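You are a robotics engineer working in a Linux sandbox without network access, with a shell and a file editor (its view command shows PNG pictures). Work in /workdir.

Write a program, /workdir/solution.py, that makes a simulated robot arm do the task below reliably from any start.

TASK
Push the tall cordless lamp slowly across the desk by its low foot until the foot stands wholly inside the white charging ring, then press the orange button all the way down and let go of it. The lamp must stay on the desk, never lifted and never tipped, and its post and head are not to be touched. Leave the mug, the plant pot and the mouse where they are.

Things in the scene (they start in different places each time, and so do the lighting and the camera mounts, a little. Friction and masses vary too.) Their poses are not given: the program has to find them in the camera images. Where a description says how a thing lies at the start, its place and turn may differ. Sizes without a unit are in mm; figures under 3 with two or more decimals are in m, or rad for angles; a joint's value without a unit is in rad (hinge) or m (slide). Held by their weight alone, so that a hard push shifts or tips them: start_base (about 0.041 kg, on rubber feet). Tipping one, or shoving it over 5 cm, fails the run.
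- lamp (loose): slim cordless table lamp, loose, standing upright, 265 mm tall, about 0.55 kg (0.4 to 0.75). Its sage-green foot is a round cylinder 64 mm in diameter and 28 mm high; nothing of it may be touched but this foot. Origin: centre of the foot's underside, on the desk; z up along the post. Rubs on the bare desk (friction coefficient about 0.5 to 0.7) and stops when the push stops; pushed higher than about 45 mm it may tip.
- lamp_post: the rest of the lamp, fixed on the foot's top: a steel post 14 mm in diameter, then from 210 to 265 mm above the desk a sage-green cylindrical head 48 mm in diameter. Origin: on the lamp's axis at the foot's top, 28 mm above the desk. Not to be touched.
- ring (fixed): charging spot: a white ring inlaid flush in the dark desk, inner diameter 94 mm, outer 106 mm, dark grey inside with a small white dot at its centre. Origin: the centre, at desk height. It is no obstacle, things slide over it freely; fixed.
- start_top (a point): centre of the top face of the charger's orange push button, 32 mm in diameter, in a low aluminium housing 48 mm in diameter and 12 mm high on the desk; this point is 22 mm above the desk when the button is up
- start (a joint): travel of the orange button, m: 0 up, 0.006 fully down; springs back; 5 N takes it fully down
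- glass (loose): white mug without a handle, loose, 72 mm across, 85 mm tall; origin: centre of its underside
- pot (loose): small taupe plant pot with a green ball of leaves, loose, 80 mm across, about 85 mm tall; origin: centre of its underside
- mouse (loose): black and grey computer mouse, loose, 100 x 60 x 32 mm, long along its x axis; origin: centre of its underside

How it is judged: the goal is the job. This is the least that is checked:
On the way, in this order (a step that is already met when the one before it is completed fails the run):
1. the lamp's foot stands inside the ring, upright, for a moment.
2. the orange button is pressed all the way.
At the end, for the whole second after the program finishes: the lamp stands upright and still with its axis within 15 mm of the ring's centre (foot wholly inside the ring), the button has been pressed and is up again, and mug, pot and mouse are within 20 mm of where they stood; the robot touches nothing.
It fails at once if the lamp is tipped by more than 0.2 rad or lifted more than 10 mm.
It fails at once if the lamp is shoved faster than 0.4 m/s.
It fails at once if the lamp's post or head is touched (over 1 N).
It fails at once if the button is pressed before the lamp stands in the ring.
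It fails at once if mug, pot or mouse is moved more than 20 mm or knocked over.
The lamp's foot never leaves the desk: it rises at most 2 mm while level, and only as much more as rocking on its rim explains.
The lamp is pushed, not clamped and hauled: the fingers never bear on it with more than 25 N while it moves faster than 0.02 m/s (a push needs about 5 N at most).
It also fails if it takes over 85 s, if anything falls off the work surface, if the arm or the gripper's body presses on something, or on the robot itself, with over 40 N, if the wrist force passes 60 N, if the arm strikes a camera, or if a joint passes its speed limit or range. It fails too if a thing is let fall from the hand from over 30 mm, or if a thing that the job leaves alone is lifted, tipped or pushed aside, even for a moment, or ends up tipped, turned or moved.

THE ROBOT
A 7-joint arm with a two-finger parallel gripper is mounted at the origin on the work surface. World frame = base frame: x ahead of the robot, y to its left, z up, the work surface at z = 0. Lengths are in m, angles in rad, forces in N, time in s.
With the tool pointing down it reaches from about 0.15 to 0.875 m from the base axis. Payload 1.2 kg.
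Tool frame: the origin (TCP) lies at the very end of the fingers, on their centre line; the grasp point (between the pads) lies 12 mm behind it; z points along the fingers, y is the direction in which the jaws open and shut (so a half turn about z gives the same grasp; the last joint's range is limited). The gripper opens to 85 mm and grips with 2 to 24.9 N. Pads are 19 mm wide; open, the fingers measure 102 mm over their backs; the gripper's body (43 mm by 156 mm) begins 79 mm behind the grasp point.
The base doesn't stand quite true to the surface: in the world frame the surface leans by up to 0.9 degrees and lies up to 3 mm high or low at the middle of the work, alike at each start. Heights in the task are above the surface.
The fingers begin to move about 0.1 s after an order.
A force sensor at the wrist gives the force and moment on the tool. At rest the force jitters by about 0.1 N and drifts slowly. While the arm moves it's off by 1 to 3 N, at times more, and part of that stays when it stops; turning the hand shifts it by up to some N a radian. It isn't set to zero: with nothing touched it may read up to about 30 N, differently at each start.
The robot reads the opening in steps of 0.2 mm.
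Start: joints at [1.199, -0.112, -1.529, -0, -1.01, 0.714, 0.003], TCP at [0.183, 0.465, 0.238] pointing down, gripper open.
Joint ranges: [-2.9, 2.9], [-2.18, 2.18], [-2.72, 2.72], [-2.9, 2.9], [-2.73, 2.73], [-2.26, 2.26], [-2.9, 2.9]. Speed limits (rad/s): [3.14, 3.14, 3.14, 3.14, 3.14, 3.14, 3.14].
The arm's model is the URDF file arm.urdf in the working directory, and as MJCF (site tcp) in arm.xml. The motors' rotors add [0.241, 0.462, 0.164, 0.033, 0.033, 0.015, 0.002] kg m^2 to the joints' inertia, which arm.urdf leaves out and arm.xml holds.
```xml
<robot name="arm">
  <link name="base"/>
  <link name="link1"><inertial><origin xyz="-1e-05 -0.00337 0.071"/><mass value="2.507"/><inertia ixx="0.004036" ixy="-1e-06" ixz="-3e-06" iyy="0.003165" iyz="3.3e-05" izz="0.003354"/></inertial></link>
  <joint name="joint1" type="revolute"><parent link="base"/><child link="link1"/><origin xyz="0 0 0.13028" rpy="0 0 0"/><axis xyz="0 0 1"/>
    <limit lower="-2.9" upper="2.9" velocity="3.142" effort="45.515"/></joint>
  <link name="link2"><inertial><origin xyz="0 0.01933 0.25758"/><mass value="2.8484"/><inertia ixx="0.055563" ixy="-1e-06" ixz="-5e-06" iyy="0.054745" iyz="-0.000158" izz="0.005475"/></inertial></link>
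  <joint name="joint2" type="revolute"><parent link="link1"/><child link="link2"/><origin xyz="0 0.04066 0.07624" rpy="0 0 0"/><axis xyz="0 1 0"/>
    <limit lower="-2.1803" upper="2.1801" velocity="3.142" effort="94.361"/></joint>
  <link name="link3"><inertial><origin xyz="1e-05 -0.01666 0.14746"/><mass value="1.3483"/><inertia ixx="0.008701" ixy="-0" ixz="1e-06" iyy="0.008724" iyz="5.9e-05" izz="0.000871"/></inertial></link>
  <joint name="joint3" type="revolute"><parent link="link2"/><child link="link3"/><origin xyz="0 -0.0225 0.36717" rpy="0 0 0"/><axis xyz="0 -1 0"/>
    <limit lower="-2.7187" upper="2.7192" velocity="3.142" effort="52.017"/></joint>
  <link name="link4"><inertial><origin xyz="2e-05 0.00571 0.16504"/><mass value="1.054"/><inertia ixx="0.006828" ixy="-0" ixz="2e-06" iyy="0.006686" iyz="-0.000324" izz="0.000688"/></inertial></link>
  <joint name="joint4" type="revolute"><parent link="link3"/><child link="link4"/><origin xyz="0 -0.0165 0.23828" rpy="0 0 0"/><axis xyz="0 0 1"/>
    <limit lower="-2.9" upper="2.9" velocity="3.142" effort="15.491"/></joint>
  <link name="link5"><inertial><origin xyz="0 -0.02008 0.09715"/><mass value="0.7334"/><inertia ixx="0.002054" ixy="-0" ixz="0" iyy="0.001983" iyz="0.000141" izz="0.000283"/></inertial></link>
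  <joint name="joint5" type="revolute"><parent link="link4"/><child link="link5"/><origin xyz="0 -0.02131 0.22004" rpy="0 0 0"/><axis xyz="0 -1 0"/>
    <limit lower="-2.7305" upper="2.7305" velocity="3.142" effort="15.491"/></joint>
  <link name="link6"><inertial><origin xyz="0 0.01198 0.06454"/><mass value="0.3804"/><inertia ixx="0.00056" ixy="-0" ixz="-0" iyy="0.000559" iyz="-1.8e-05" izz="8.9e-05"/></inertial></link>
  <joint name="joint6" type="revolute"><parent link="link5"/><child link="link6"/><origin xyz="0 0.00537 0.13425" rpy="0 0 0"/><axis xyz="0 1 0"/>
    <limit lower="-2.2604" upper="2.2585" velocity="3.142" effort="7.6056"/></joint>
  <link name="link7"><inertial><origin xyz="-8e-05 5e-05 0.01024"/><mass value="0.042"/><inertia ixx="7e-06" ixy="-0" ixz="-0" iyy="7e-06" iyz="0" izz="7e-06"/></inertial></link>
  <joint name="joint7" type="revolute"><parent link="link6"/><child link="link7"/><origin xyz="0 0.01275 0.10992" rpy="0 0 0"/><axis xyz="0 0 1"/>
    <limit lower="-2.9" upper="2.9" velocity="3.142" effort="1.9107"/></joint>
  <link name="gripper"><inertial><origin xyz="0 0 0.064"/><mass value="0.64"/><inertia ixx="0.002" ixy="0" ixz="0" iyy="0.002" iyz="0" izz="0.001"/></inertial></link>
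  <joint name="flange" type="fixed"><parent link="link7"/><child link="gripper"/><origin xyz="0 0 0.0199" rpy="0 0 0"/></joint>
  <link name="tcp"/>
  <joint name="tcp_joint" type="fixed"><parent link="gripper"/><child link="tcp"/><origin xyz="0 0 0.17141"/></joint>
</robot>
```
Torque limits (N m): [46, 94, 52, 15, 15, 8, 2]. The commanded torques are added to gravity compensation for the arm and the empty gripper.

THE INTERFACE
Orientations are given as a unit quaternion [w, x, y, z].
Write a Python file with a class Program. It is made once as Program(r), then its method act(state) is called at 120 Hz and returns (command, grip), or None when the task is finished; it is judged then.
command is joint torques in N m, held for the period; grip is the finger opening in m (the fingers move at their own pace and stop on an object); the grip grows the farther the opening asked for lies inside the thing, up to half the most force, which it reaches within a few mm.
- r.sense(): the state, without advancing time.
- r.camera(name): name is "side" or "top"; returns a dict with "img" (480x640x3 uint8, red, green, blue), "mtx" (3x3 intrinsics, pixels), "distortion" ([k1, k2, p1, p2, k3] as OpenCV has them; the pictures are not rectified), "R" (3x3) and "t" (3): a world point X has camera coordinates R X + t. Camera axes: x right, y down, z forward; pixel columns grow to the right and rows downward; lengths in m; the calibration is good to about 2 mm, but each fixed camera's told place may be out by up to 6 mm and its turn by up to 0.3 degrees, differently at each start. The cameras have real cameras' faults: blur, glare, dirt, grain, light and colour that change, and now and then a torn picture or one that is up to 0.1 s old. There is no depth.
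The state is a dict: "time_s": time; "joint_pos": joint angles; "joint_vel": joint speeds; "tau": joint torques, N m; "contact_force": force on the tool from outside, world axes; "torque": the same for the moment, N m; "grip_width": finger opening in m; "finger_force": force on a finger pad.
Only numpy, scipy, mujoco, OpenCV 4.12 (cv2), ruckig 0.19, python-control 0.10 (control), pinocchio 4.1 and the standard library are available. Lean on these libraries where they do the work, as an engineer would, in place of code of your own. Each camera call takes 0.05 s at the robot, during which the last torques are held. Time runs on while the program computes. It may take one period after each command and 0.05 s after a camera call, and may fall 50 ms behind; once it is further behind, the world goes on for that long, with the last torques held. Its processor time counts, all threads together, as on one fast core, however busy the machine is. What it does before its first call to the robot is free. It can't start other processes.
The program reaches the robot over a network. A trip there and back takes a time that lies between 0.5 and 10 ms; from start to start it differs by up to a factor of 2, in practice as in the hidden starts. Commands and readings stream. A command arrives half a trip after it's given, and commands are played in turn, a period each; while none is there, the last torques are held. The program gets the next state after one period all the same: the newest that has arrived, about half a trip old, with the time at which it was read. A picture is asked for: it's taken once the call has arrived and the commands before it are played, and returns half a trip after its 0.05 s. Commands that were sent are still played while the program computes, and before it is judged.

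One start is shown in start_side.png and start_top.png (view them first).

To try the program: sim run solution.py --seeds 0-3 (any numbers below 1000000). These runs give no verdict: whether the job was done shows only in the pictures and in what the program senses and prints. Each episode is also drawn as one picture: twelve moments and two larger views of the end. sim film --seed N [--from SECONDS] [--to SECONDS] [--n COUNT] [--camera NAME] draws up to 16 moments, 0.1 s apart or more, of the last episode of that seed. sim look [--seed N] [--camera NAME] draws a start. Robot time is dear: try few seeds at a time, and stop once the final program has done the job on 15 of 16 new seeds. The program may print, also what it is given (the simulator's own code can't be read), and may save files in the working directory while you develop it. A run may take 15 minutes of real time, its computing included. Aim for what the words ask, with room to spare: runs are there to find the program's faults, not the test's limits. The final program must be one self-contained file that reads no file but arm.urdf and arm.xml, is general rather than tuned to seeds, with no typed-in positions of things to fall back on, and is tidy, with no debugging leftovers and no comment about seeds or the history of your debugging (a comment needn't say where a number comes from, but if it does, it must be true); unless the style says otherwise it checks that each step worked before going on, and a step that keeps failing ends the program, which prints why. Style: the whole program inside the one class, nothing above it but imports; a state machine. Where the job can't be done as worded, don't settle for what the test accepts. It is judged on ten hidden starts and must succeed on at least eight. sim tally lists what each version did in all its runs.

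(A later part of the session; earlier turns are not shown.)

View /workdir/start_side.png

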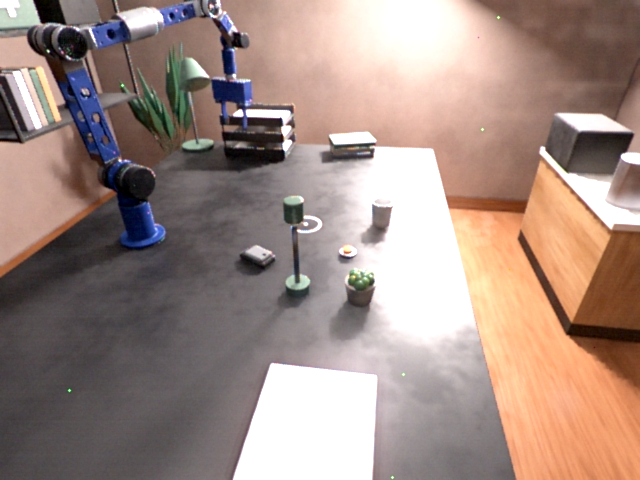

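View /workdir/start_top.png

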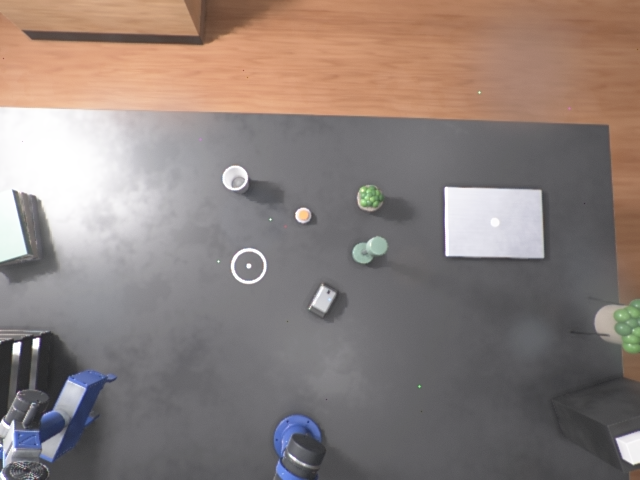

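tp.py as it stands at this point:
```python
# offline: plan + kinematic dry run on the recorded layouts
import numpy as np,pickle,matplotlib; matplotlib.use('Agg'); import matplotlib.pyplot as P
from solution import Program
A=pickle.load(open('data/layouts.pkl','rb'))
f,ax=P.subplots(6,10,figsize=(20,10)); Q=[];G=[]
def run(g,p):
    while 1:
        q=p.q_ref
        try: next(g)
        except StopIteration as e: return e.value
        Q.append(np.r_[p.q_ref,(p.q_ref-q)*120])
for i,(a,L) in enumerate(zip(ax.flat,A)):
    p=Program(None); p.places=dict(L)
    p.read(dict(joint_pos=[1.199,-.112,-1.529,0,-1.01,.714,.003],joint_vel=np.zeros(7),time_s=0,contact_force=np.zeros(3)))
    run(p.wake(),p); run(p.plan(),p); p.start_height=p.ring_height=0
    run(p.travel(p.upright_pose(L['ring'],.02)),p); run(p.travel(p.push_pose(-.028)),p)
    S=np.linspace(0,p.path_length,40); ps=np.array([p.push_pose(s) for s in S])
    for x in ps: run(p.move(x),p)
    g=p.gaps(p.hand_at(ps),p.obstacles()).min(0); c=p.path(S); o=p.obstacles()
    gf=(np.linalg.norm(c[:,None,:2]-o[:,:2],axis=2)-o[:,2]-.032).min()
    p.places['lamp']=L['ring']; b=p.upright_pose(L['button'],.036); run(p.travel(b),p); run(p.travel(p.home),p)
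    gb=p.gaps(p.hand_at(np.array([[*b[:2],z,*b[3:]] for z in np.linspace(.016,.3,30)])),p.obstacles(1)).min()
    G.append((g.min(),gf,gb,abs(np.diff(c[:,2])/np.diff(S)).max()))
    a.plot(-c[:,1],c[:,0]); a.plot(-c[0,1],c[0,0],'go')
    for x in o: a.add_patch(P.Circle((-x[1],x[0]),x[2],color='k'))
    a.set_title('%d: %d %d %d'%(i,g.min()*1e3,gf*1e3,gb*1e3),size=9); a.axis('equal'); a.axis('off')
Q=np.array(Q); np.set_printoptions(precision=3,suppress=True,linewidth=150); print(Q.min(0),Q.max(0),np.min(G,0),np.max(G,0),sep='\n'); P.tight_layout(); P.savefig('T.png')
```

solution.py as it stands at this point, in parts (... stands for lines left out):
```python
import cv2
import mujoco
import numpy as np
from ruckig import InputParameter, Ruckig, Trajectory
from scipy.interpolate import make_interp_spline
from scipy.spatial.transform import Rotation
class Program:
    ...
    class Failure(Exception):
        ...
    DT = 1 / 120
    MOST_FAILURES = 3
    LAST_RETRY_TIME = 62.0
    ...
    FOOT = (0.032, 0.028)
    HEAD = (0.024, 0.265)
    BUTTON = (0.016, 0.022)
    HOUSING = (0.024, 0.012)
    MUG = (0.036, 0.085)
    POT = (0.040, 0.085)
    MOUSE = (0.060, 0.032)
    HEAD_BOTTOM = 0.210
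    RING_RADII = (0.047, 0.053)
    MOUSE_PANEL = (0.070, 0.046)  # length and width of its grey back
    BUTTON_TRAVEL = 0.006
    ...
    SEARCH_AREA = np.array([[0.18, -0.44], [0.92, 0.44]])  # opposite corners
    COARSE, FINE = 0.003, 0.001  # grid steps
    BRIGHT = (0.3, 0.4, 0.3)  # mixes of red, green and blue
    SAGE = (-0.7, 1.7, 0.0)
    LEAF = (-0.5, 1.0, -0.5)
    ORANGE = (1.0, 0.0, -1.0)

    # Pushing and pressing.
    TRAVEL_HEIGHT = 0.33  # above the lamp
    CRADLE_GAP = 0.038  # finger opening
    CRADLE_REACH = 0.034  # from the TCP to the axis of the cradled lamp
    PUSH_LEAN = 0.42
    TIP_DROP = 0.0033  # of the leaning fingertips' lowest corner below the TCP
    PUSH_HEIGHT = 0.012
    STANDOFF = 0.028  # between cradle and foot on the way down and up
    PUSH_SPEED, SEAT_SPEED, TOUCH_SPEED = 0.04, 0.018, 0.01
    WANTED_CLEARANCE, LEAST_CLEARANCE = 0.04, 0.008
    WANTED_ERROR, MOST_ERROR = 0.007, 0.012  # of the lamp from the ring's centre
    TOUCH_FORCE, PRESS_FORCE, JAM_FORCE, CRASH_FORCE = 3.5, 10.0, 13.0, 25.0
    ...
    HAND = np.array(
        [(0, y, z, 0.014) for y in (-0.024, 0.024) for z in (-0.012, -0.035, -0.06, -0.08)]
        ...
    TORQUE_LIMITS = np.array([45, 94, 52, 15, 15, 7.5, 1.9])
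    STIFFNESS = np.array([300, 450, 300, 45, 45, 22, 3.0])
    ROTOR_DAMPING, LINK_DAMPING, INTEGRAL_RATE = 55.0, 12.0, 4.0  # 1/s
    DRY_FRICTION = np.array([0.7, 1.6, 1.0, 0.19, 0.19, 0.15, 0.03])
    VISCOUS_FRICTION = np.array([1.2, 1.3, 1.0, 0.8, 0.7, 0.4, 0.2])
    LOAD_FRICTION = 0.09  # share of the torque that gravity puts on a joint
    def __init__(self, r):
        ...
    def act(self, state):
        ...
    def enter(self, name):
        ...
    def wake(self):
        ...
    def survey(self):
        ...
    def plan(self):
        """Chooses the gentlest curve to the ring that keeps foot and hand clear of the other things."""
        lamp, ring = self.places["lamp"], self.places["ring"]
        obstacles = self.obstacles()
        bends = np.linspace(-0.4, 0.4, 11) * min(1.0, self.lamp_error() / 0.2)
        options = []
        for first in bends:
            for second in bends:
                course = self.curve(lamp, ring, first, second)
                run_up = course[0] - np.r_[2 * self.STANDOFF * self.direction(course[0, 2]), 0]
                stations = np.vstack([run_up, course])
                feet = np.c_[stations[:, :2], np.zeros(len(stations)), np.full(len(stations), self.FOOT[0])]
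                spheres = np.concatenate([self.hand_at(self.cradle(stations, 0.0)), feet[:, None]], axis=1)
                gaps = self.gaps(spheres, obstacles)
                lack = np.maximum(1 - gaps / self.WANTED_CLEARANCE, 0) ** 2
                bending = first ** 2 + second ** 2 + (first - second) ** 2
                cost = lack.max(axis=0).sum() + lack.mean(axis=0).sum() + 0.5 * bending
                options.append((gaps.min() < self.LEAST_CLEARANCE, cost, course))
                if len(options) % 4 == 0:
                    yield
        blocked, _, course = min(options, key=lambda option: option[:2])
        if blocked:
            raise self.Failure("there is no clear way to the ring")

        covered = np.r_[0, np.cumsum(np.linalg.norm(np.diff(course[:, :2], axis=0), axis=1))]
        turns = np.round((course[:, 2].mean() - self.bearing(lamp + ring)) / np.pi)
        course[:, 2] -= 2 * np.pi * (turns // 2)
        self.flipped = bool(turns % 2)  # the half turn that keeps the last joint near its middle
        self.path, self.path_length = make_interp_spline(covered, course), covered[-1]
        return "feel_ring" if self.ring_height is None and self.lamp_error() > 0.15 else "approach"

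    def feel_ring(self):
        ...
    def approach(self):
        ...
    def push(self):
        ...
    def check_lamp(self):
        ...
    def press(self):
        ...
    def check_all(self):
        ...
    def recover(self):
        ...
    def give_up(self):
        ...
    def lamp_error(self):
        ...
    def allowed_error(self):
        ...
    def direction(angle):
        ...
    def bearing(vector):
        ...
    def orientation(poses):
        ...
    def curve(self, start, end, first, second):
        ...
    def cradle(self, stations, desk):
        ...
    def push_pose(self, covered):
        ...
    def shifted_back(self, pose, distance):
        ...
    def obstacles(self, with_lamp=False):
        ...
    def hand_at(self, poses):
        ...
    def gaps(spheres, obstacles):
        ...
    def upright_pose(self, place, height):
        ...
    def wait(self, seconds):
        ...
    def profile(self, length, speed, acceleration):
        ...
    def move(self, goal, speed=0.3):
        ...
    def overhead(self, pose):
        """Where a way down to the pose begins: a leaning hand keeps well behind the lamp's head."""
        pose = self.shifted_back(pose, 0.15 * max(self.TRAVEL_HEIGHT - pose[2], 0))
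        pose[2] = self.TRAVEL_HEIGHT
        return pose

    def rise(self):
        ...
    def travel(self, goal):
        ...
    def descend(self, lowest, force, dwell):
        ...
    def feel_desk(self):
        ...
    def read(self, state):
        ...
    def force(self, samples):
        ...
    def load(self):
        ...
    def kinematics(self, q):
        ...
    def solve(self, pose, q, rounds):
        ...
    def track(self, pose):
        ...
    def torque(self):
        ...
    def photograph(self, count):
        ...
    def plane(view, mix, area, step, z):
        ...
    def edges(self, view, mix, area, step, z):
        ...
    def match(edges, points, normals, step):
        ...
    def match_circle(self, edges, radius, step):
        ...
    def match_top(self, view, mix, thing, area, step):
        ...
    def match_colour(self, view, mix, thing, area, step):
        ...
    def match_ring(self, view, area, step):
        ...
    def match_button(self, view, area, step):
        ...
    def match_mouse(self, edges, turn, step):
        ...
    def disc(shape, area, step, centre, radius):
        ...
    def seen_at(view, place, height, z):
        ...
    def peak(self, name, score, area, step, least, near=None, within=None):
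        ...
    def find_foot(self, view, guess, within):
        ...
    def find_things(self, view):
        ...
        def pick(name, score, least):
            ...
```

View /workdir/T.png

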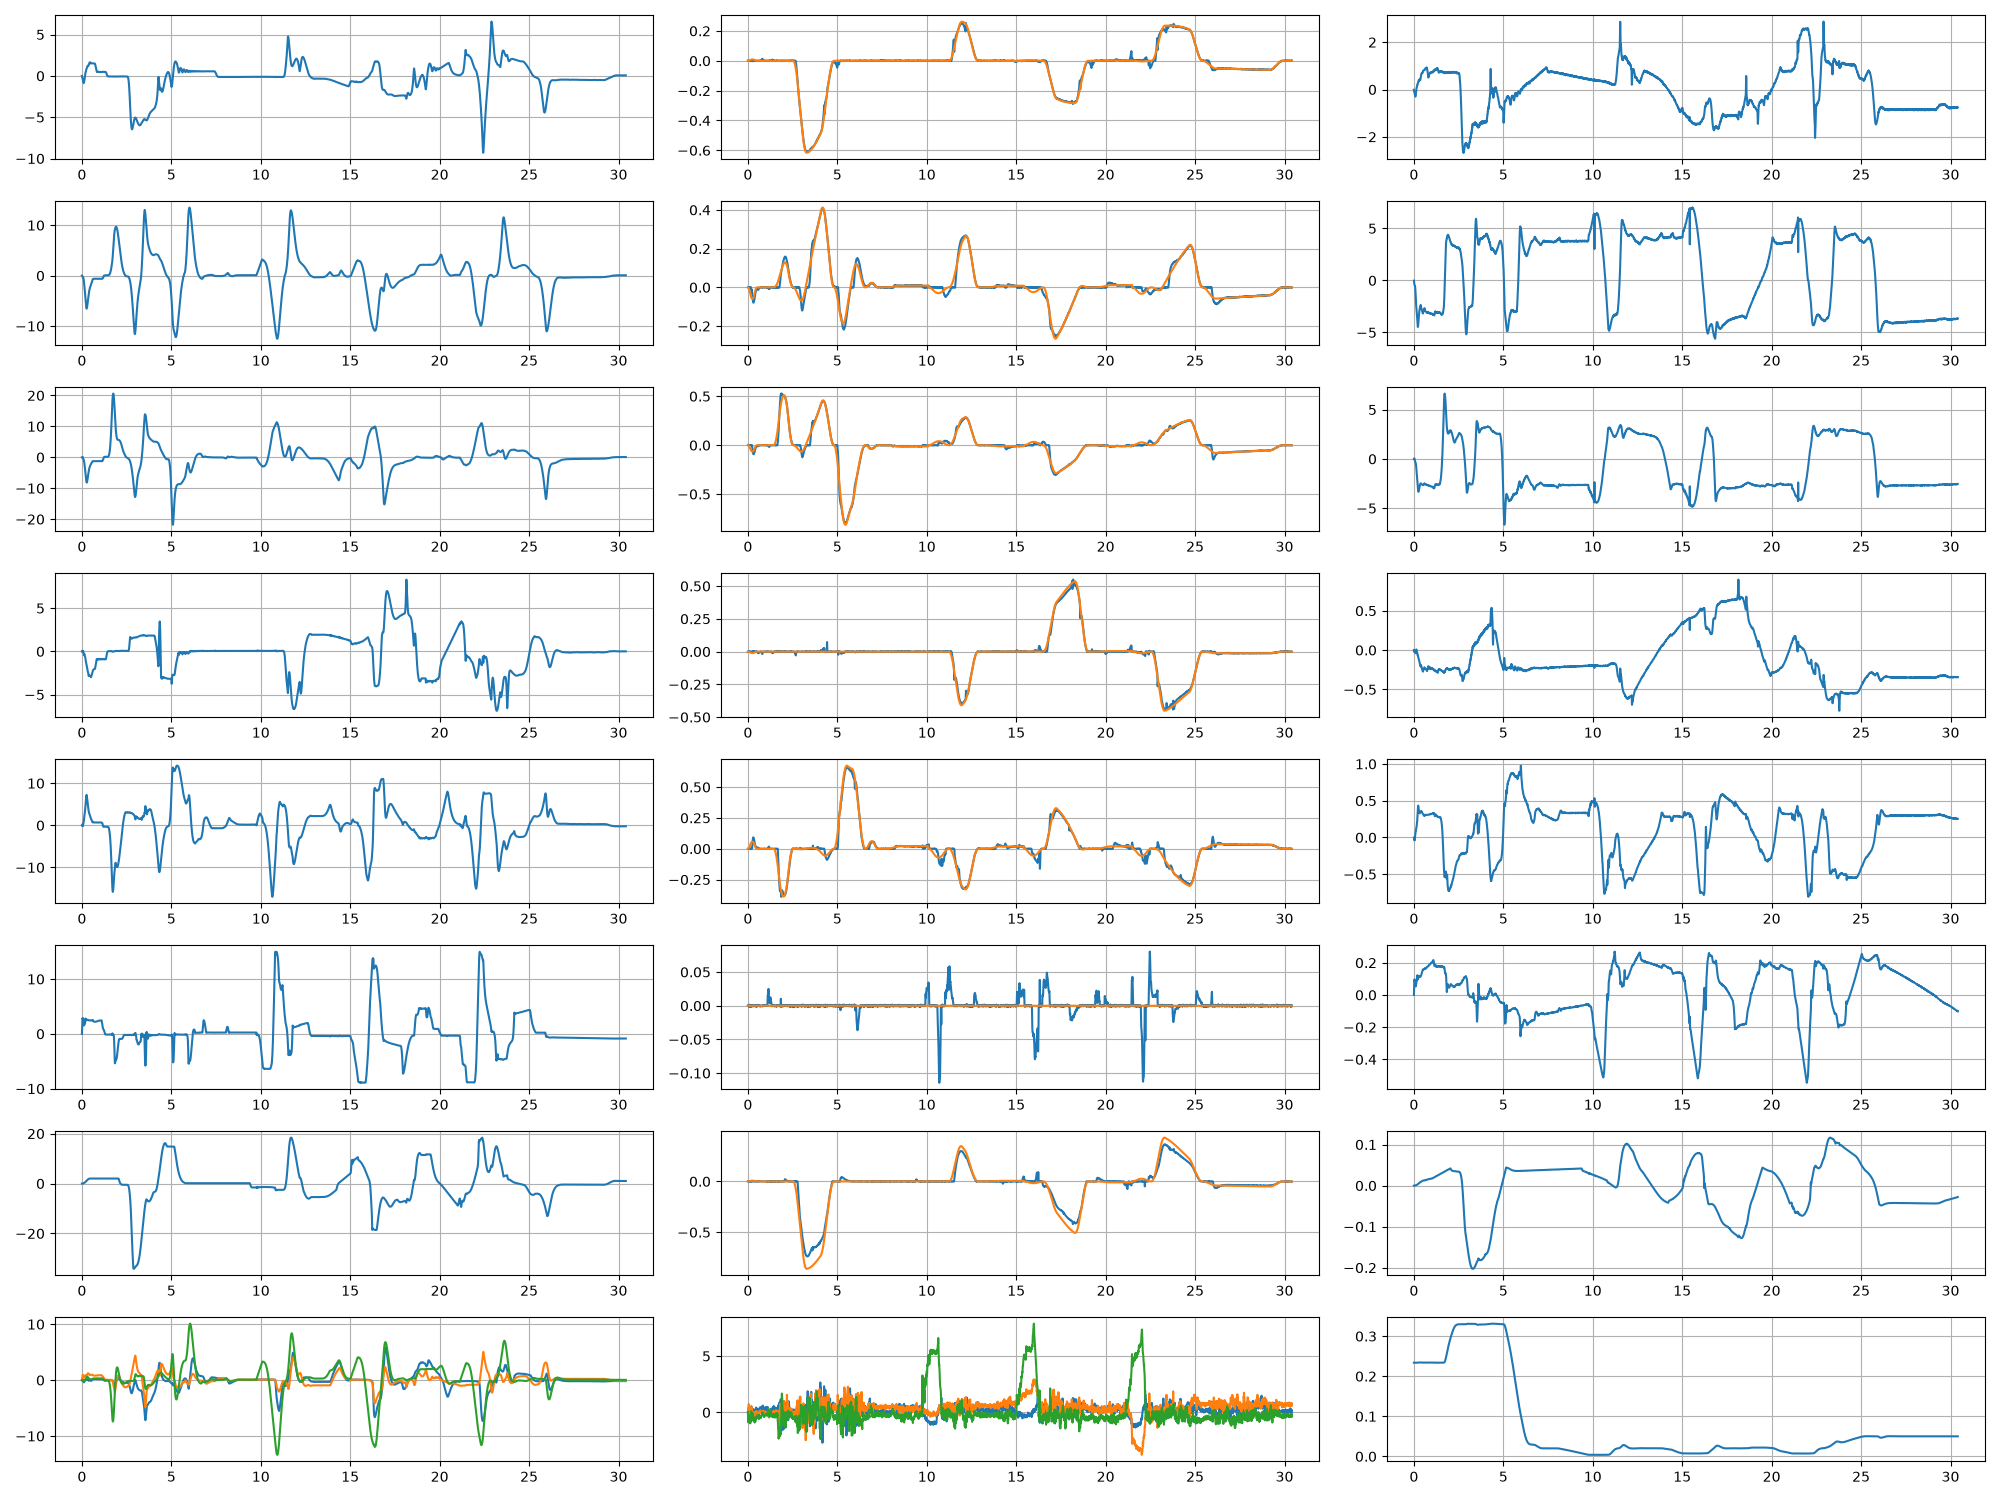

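```bash
cd /workdir; python - <<'E'
s=open('solution.py').read()
s=s.replace('''        """Where a way down to the pose begins: a leaning hand keeps well behind the lamp's head."""
        pose = self.shifted_back(pose, 0.15 * max(self.TRAVEL_HEIGHT - pose[2], 0))
        pose[2] = self.TRAVEL_HEIGHT
''','''        """Where the way down to a pose begins: upright, and for a push well behind the lamp's head."""
        pose = self.shifted_back(pose, 0.1 * max(self.TRAVEL_HEIGHT - pose[2], 0))
        pose[2], pose[4] = self.TRAVEL_HEIGHT, 0.0
''').replace("TRAVEL_HEIGHT = 0.33  # above the lamp","TRAVEL_HEIGHT = 0.315  # clear of the lamp\n    WRIST_REACH = 0.91  # from the base axis, with the hand down at the desk")
s=s.replace('''                options.append((gaps.min() < self.LEAST_CLEARANCE, cost, course))''','''                too_far = np.hypot(spheres[..., 0], spheres[..., 1]).max() > self.WRIST_REACH
                options.append((too_far or gaps.min() < self.LEAST_CLEARANCE, cost, course))''')
open('solution.py','w').write(s)
E
python tp.py
```

View /workdir/T.png

```text
Traceback (most recent call last):
  File "/workdir/tp.py", line 16, in <module>
    run(p.travel(p.upright_pose(L['ring'],.02)),p); run(p.travel(p.push_pose(-.028)),p)
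                                                    ~~~^^^^^^^^^^^^^^^^^^^^^^^^^^^^^^^^
  File "/workdir/tp.py", line 9, in run
    try: next(g)
         ~~~~^^^
  File "/workdir/solution.py", line 386, in travel
    yield from self.move(self.overhead(goal))
  File "/workdir/solution.py", line 371, in move
    self.track(start + change * covered / length)
    ~~~~~~~~~~^^^^^^^^^^^^^^^^^^^^^^^^^^^^^^^^^^^
  File "/workdir/solution.py", line 458, in track
    raise self.Failure("the arm cannot reach that far")
solution.Program.Failure: the arm cannot reach that far
```

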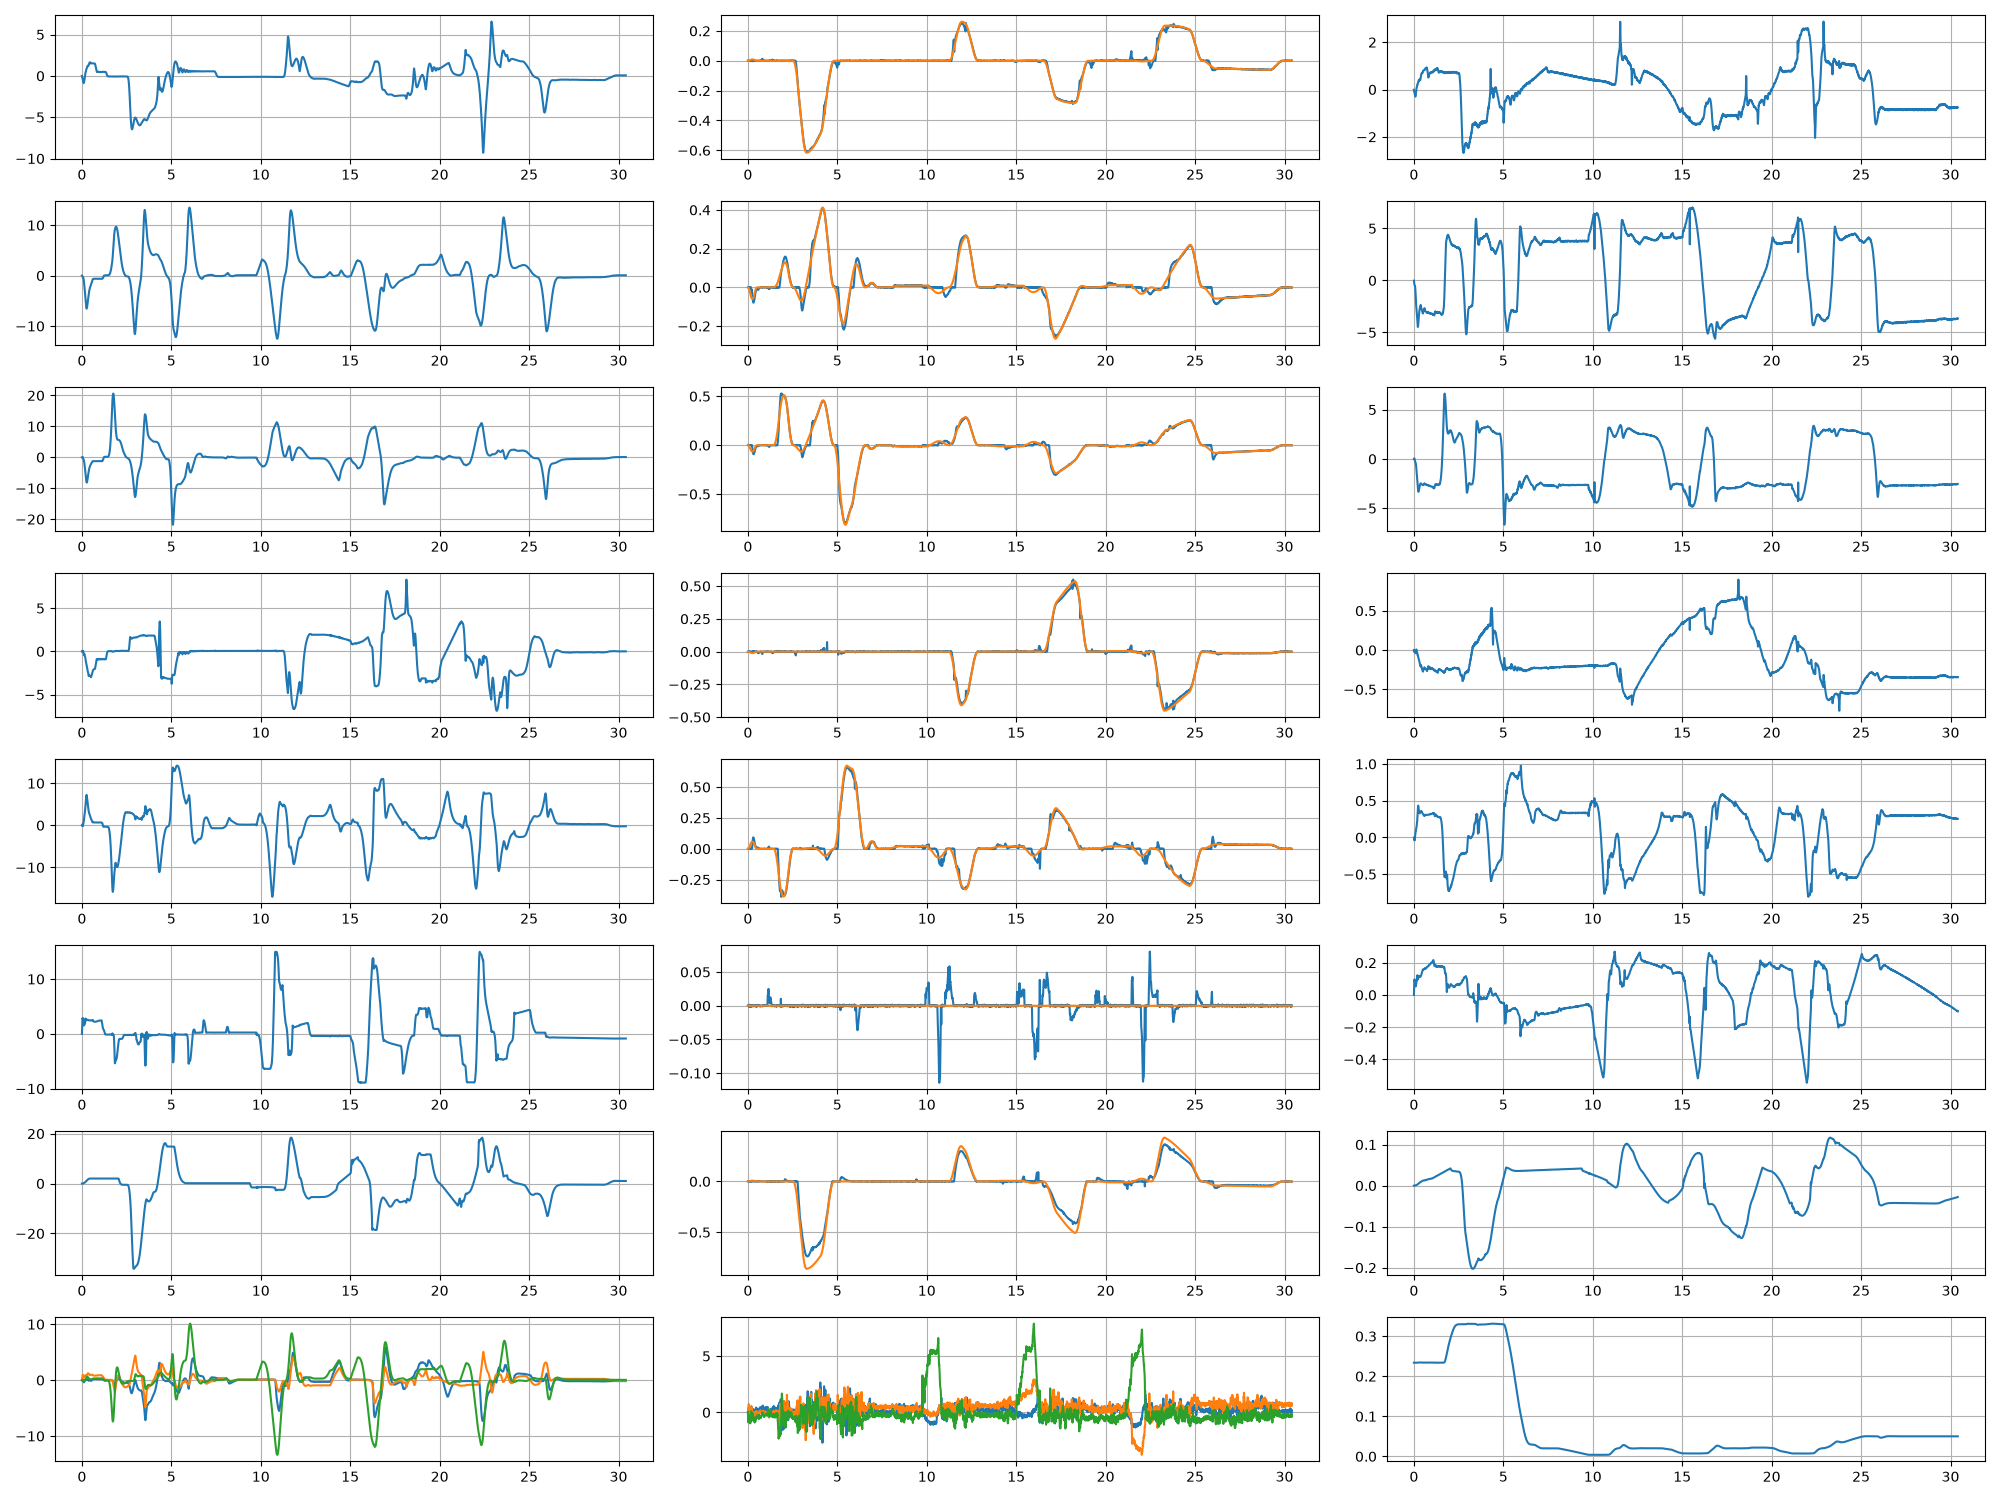

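```bash
cd /workdir; sed -i 's/^        except StopIteration as e: return e.value/&\n        except p.Failure as e: print(i,e,p.pose.round(2),p.q_ref.round(2),p.path([0,p.path_length]).round(2).tolist(),p.flipped); return/' tp.py; python tp.py | head -30
```

```text
29 the arm cannot reach that far [ 0.64 -0.37  0.32 -1.19  0.  ] [-0.53  0.91  0.01 -0.   -1.53  0.71  0.66] [[0.6, -0.29, 1.95], [0.54, 0.16, 1.48]] True
29 the arm cannot reach that far [ 0.64 -0.37  0.31 -1.19 -0.  ] [-0.53  0.9  -0.    0.   -1.52  0.71  0.66] [[0.6, -0.29, 1.95], [0.54, 0.16, 1.48]] True
29 the arm cannot reach that far [ 0.64 -0.37  0.31 -1.19 -0.  ] [-0.53  0.9  -0.    0.   -1.52  0.71  0.66] [[0.6, -0.29, 1.95], [0.54, 0.16, 1.48]] True
29 the arm cannot reach that far [ 0.64 -0.37  0.31 -1.19 -0.  ] [-0.53  0.9  -0.    0.   -1.52  0.71  0.66] [[0.6, -0.29, 1.95], [0.54, 0.16, 1.48]] True
29 the arm cannot reach that far [ 0.64 -0.37  0.31 -1.19 -0.  ] [-0.53  0.9  -0.    0.   -1.52  0.71  0.66] [[0.6, -0.29, 1.95], [0.54, 0.16, 1.48]] True
29 the arm cannot reach that far [ 0.64 -0.37  0.31 -1.19 -0.  ] [-0.53  0.9  -0.    0.   -1.52  0.71  0.66] [[0.6, -0.29, 1.95], [0.54, 0.16, 1.48]] True
29 the arm cannot reach that far [ 0.64 -0.37  0.31 -1.19 -0.  ] [-0.53  0.9  -0.    0.   -1.52  0.71  0.66] [[0.6, -0.29, 1.95], [0.54, 0.16, 1.48]] True
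29 the arm cannot reach that far [ 0.64 -0.37  0.31 -1.19 -0.  ] [-0.53  0.9  -0.    0.   -1.52  0.71  0.66] [[0.6, -0.29, 1.95], [0.54, 0.16, 1.48]] True
29 the arm cannot reach that far [ 0.64 -0.37  0.31 -1.19 -0.  ] [-0.53  0.9  -0.    0.   -1.52  0.71  0.66] [[0.6, -0.29, 1.95], [0.54, 0.16, 1.48]] True
29 the arm cannot reach that far [ 0.64 -0.37  0.31 -1.19 -0.  ] [-0.53  0.9  -0.    0.   -1.52  0.71  0.66] [[0.6, -0.29, 1.95], [0.54, 0.16, 1.48]] True
29 the arm cannot reach that far [ 0.64 -0.37  0.31 -1.19 -0.  ] [-0.53  0.9  -0.    0.   -1.52  0.71  0.66] [[0.6, -0.29, 1.95], [0.54, 0.16, 1.48]] True
29 the arm cannot reach that far [ 0.64 -0.37  0.31 -1.19 -0.  ] [-0.53  0.9  -0.    0.   -1.52  0.71  0.66] [[0.6, -0.29, 1.95], [0.54, 0.16, 1.48]] True
29 the arm cannot reach that far [ 0.64 -0.37  0.31 -1.19 -0.  ] [-0.53  0.9  -0.    0.   -1.52  0.71  0.66] [[0.6, -0.29, 1.95], [0.54, 0.16, 1.48]] True
29 the arm cannot reach that far [ 0.64 -0.37  0.31 -1.19 -0.  ] [-0.53  0.9  -0.    0.   -1.52  0.71  0.66] [[0.6, -0.29, 1.95], [0.54, 0.16, 1.48]] True
29 the arm cannot reach that far [ 0.64 -0.37  0.31 -1.19 -0.  ] [-0.53  0.9  -0.    0.   -1.52  0.71  0.66] [[0.6, -0.29, 1.95], [0.54, 0.16, 1.48]] True
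29 the arm cannot reach that far [ 0.64 -0.37  0.31 -1.19 -0.  ] [-0.53  0.9  -0.    0.   -1.52  0.71  0.66] [[0.6, -0.29, 1.95], [0.54, 0.16, 1.48]] True
29 the arm cannot reach that far [ 0.64 -0.37  0.31 -1.19 -0.  ] [-0.53  0.9  -0.    0.   -1.52  0.71  0.66] [[0.6, -0.29, 1.95], [0.54, 0.16, 1.48]] True
29 the arm cannot reach that far [ 0.64 -0.37  0.31 -1.19 -0.  ] [-0.53  0.9  -0.    0.   -1.52  0.71  0.66] [[0.6, -0.29, 1.95], [0.54, 0.16, 1.48]] True
29 the arm cannot reach that far [ 0.64 -0.37  0.31 -1.19 -0.  ] [-0.53  0.9  -0.    0.   -1.52  0.71  0.66] [[0.6, -0.29, 1.95], [0.54, 0.16, 1.48]] True
29 the arm cannot reach that far [ 0.64 -0.37  0.31 -1.19 -0.  ] [-0.53  0.9  -0.    0.   -1.52  0.71  0.66] [[0.6, -0.29, 1.95], [0.54, 0.16, 1.48]] True
29 the arm cannot reach that far [ 0.64 -0.37  0.31 -1.19 -0.  ] [-0.53  0.9  -0.    0.   -1.52  0.71  0.66] [[0.6, -0.29, 1.95], [0.54, 0.16, 1.48]] True
29 the arm cannot reach that far [ 0.64 -0.37  0.31 -1.19 -0.  ] [-0.53  0.9  -0.    0.   -1.52  0.71  0.66] [[0.6, -0.29, 1.95], [0.54, 0.16, 1.48]] True
29 the arm cannot reach that far [ 0.64 -0.37  0.31 -1.19 -0.  ] [-0.53  0.9  -0.    0.   -1.52  0.71  0.66] [[0.6, -0.29, 1.95], [0.54, 0.16, 1.48]] True
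29 the arm cannot reach that far [ 0.64 -0.37  0.31 -1.19 -0.  ] [-0.53  0.9  -0.    0.   -1.52  0.71  0.66] [[0.6, -0.29, 1.95], [0.54, 0.16, 1.48]] True
29 the arm cannot reach that far [ 0.64 -0.37  0.31 -1.19 -0.  ] [-0.53  0.9  -0.    0.   -1.52  0.71  0.66] [[0.6, -0.29, 1.95], [0.54, 0.16, 1.48]] True
29 the arm cannot reach that far [ 0.64 -0.37  0.31 -1.19 -0.  ] [-0.53  0.9  -0.    0.   -1.52  0.71  0.66] [[0.6, -0.29, 1.95], [0.54, 0.16, 1.48]] True
29 the arm cannot reach that far [ 0.64 -0.37  0.31 -1.19 -0.  ] [-0.53  0.9  -0.    0.   -1.52  0.71  0.66] [[0.6, -0.29, 1.95], [0.54, 0.16, 1.48]] True
29 the arm cannot reach that far [ 0.64 -0.37  0.31 -1.19 -0.  ] [-0.53  0.9  -0.    0.   -1.52  0.71  0.66] [[0.6, -0.29, 1.95], [0.54, 0.16, 1.48]] True
29 the arm cannot reach that far [ 0.64 -0.37  0.31 -1.19 -0.  ] [-0.53  0.9  -0.    0.   -1.52  0.71  0.66] [[0.6, -0.29, 1.95], [0.54, 0.16, 1.48]] True
29 the arm cannot reach that far [ 0.64 -0.37  0.31 -1.19 -0.  ] [-0.53  0.9  -0.    0.   -1.52  0.71  0.66] [[0.6, -0.29, 1.95], [0.54, 0.16, 1.48]] True
Traceback (most recent call last):
  File "/workdir/tp.py", line 9, in run
    try: next(g)
         ~~~~^^^
  File "/workdir/solution.py", line 167, in plan
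    raise self.Failure("there is no clear way to the ring")
solution.Program.Failure: there is no clear way to the ring

During handling of the above exception, another exception occurred:

Traceback (most recent call last):
  File "/workdir/tp.py", line 16, in <module>
    run(p.wake(),p); run(p.plan(),p); p.start_height=p.ring_height=0
                     ~~~^^^^^^^^^^^^
  File "/workdir/tp.py", line 11, in run
    except p.Failure as e: print(i,e,p.pose.round(2),p.q_ref.round(2),p.path([0,p.path_length]).round(2).tolist(),p.flipped); return
                                                                      ~~~~~~^^^^^^^^^^^^^^^^^^^
TypeError: 'NoneType' object is not callable
```

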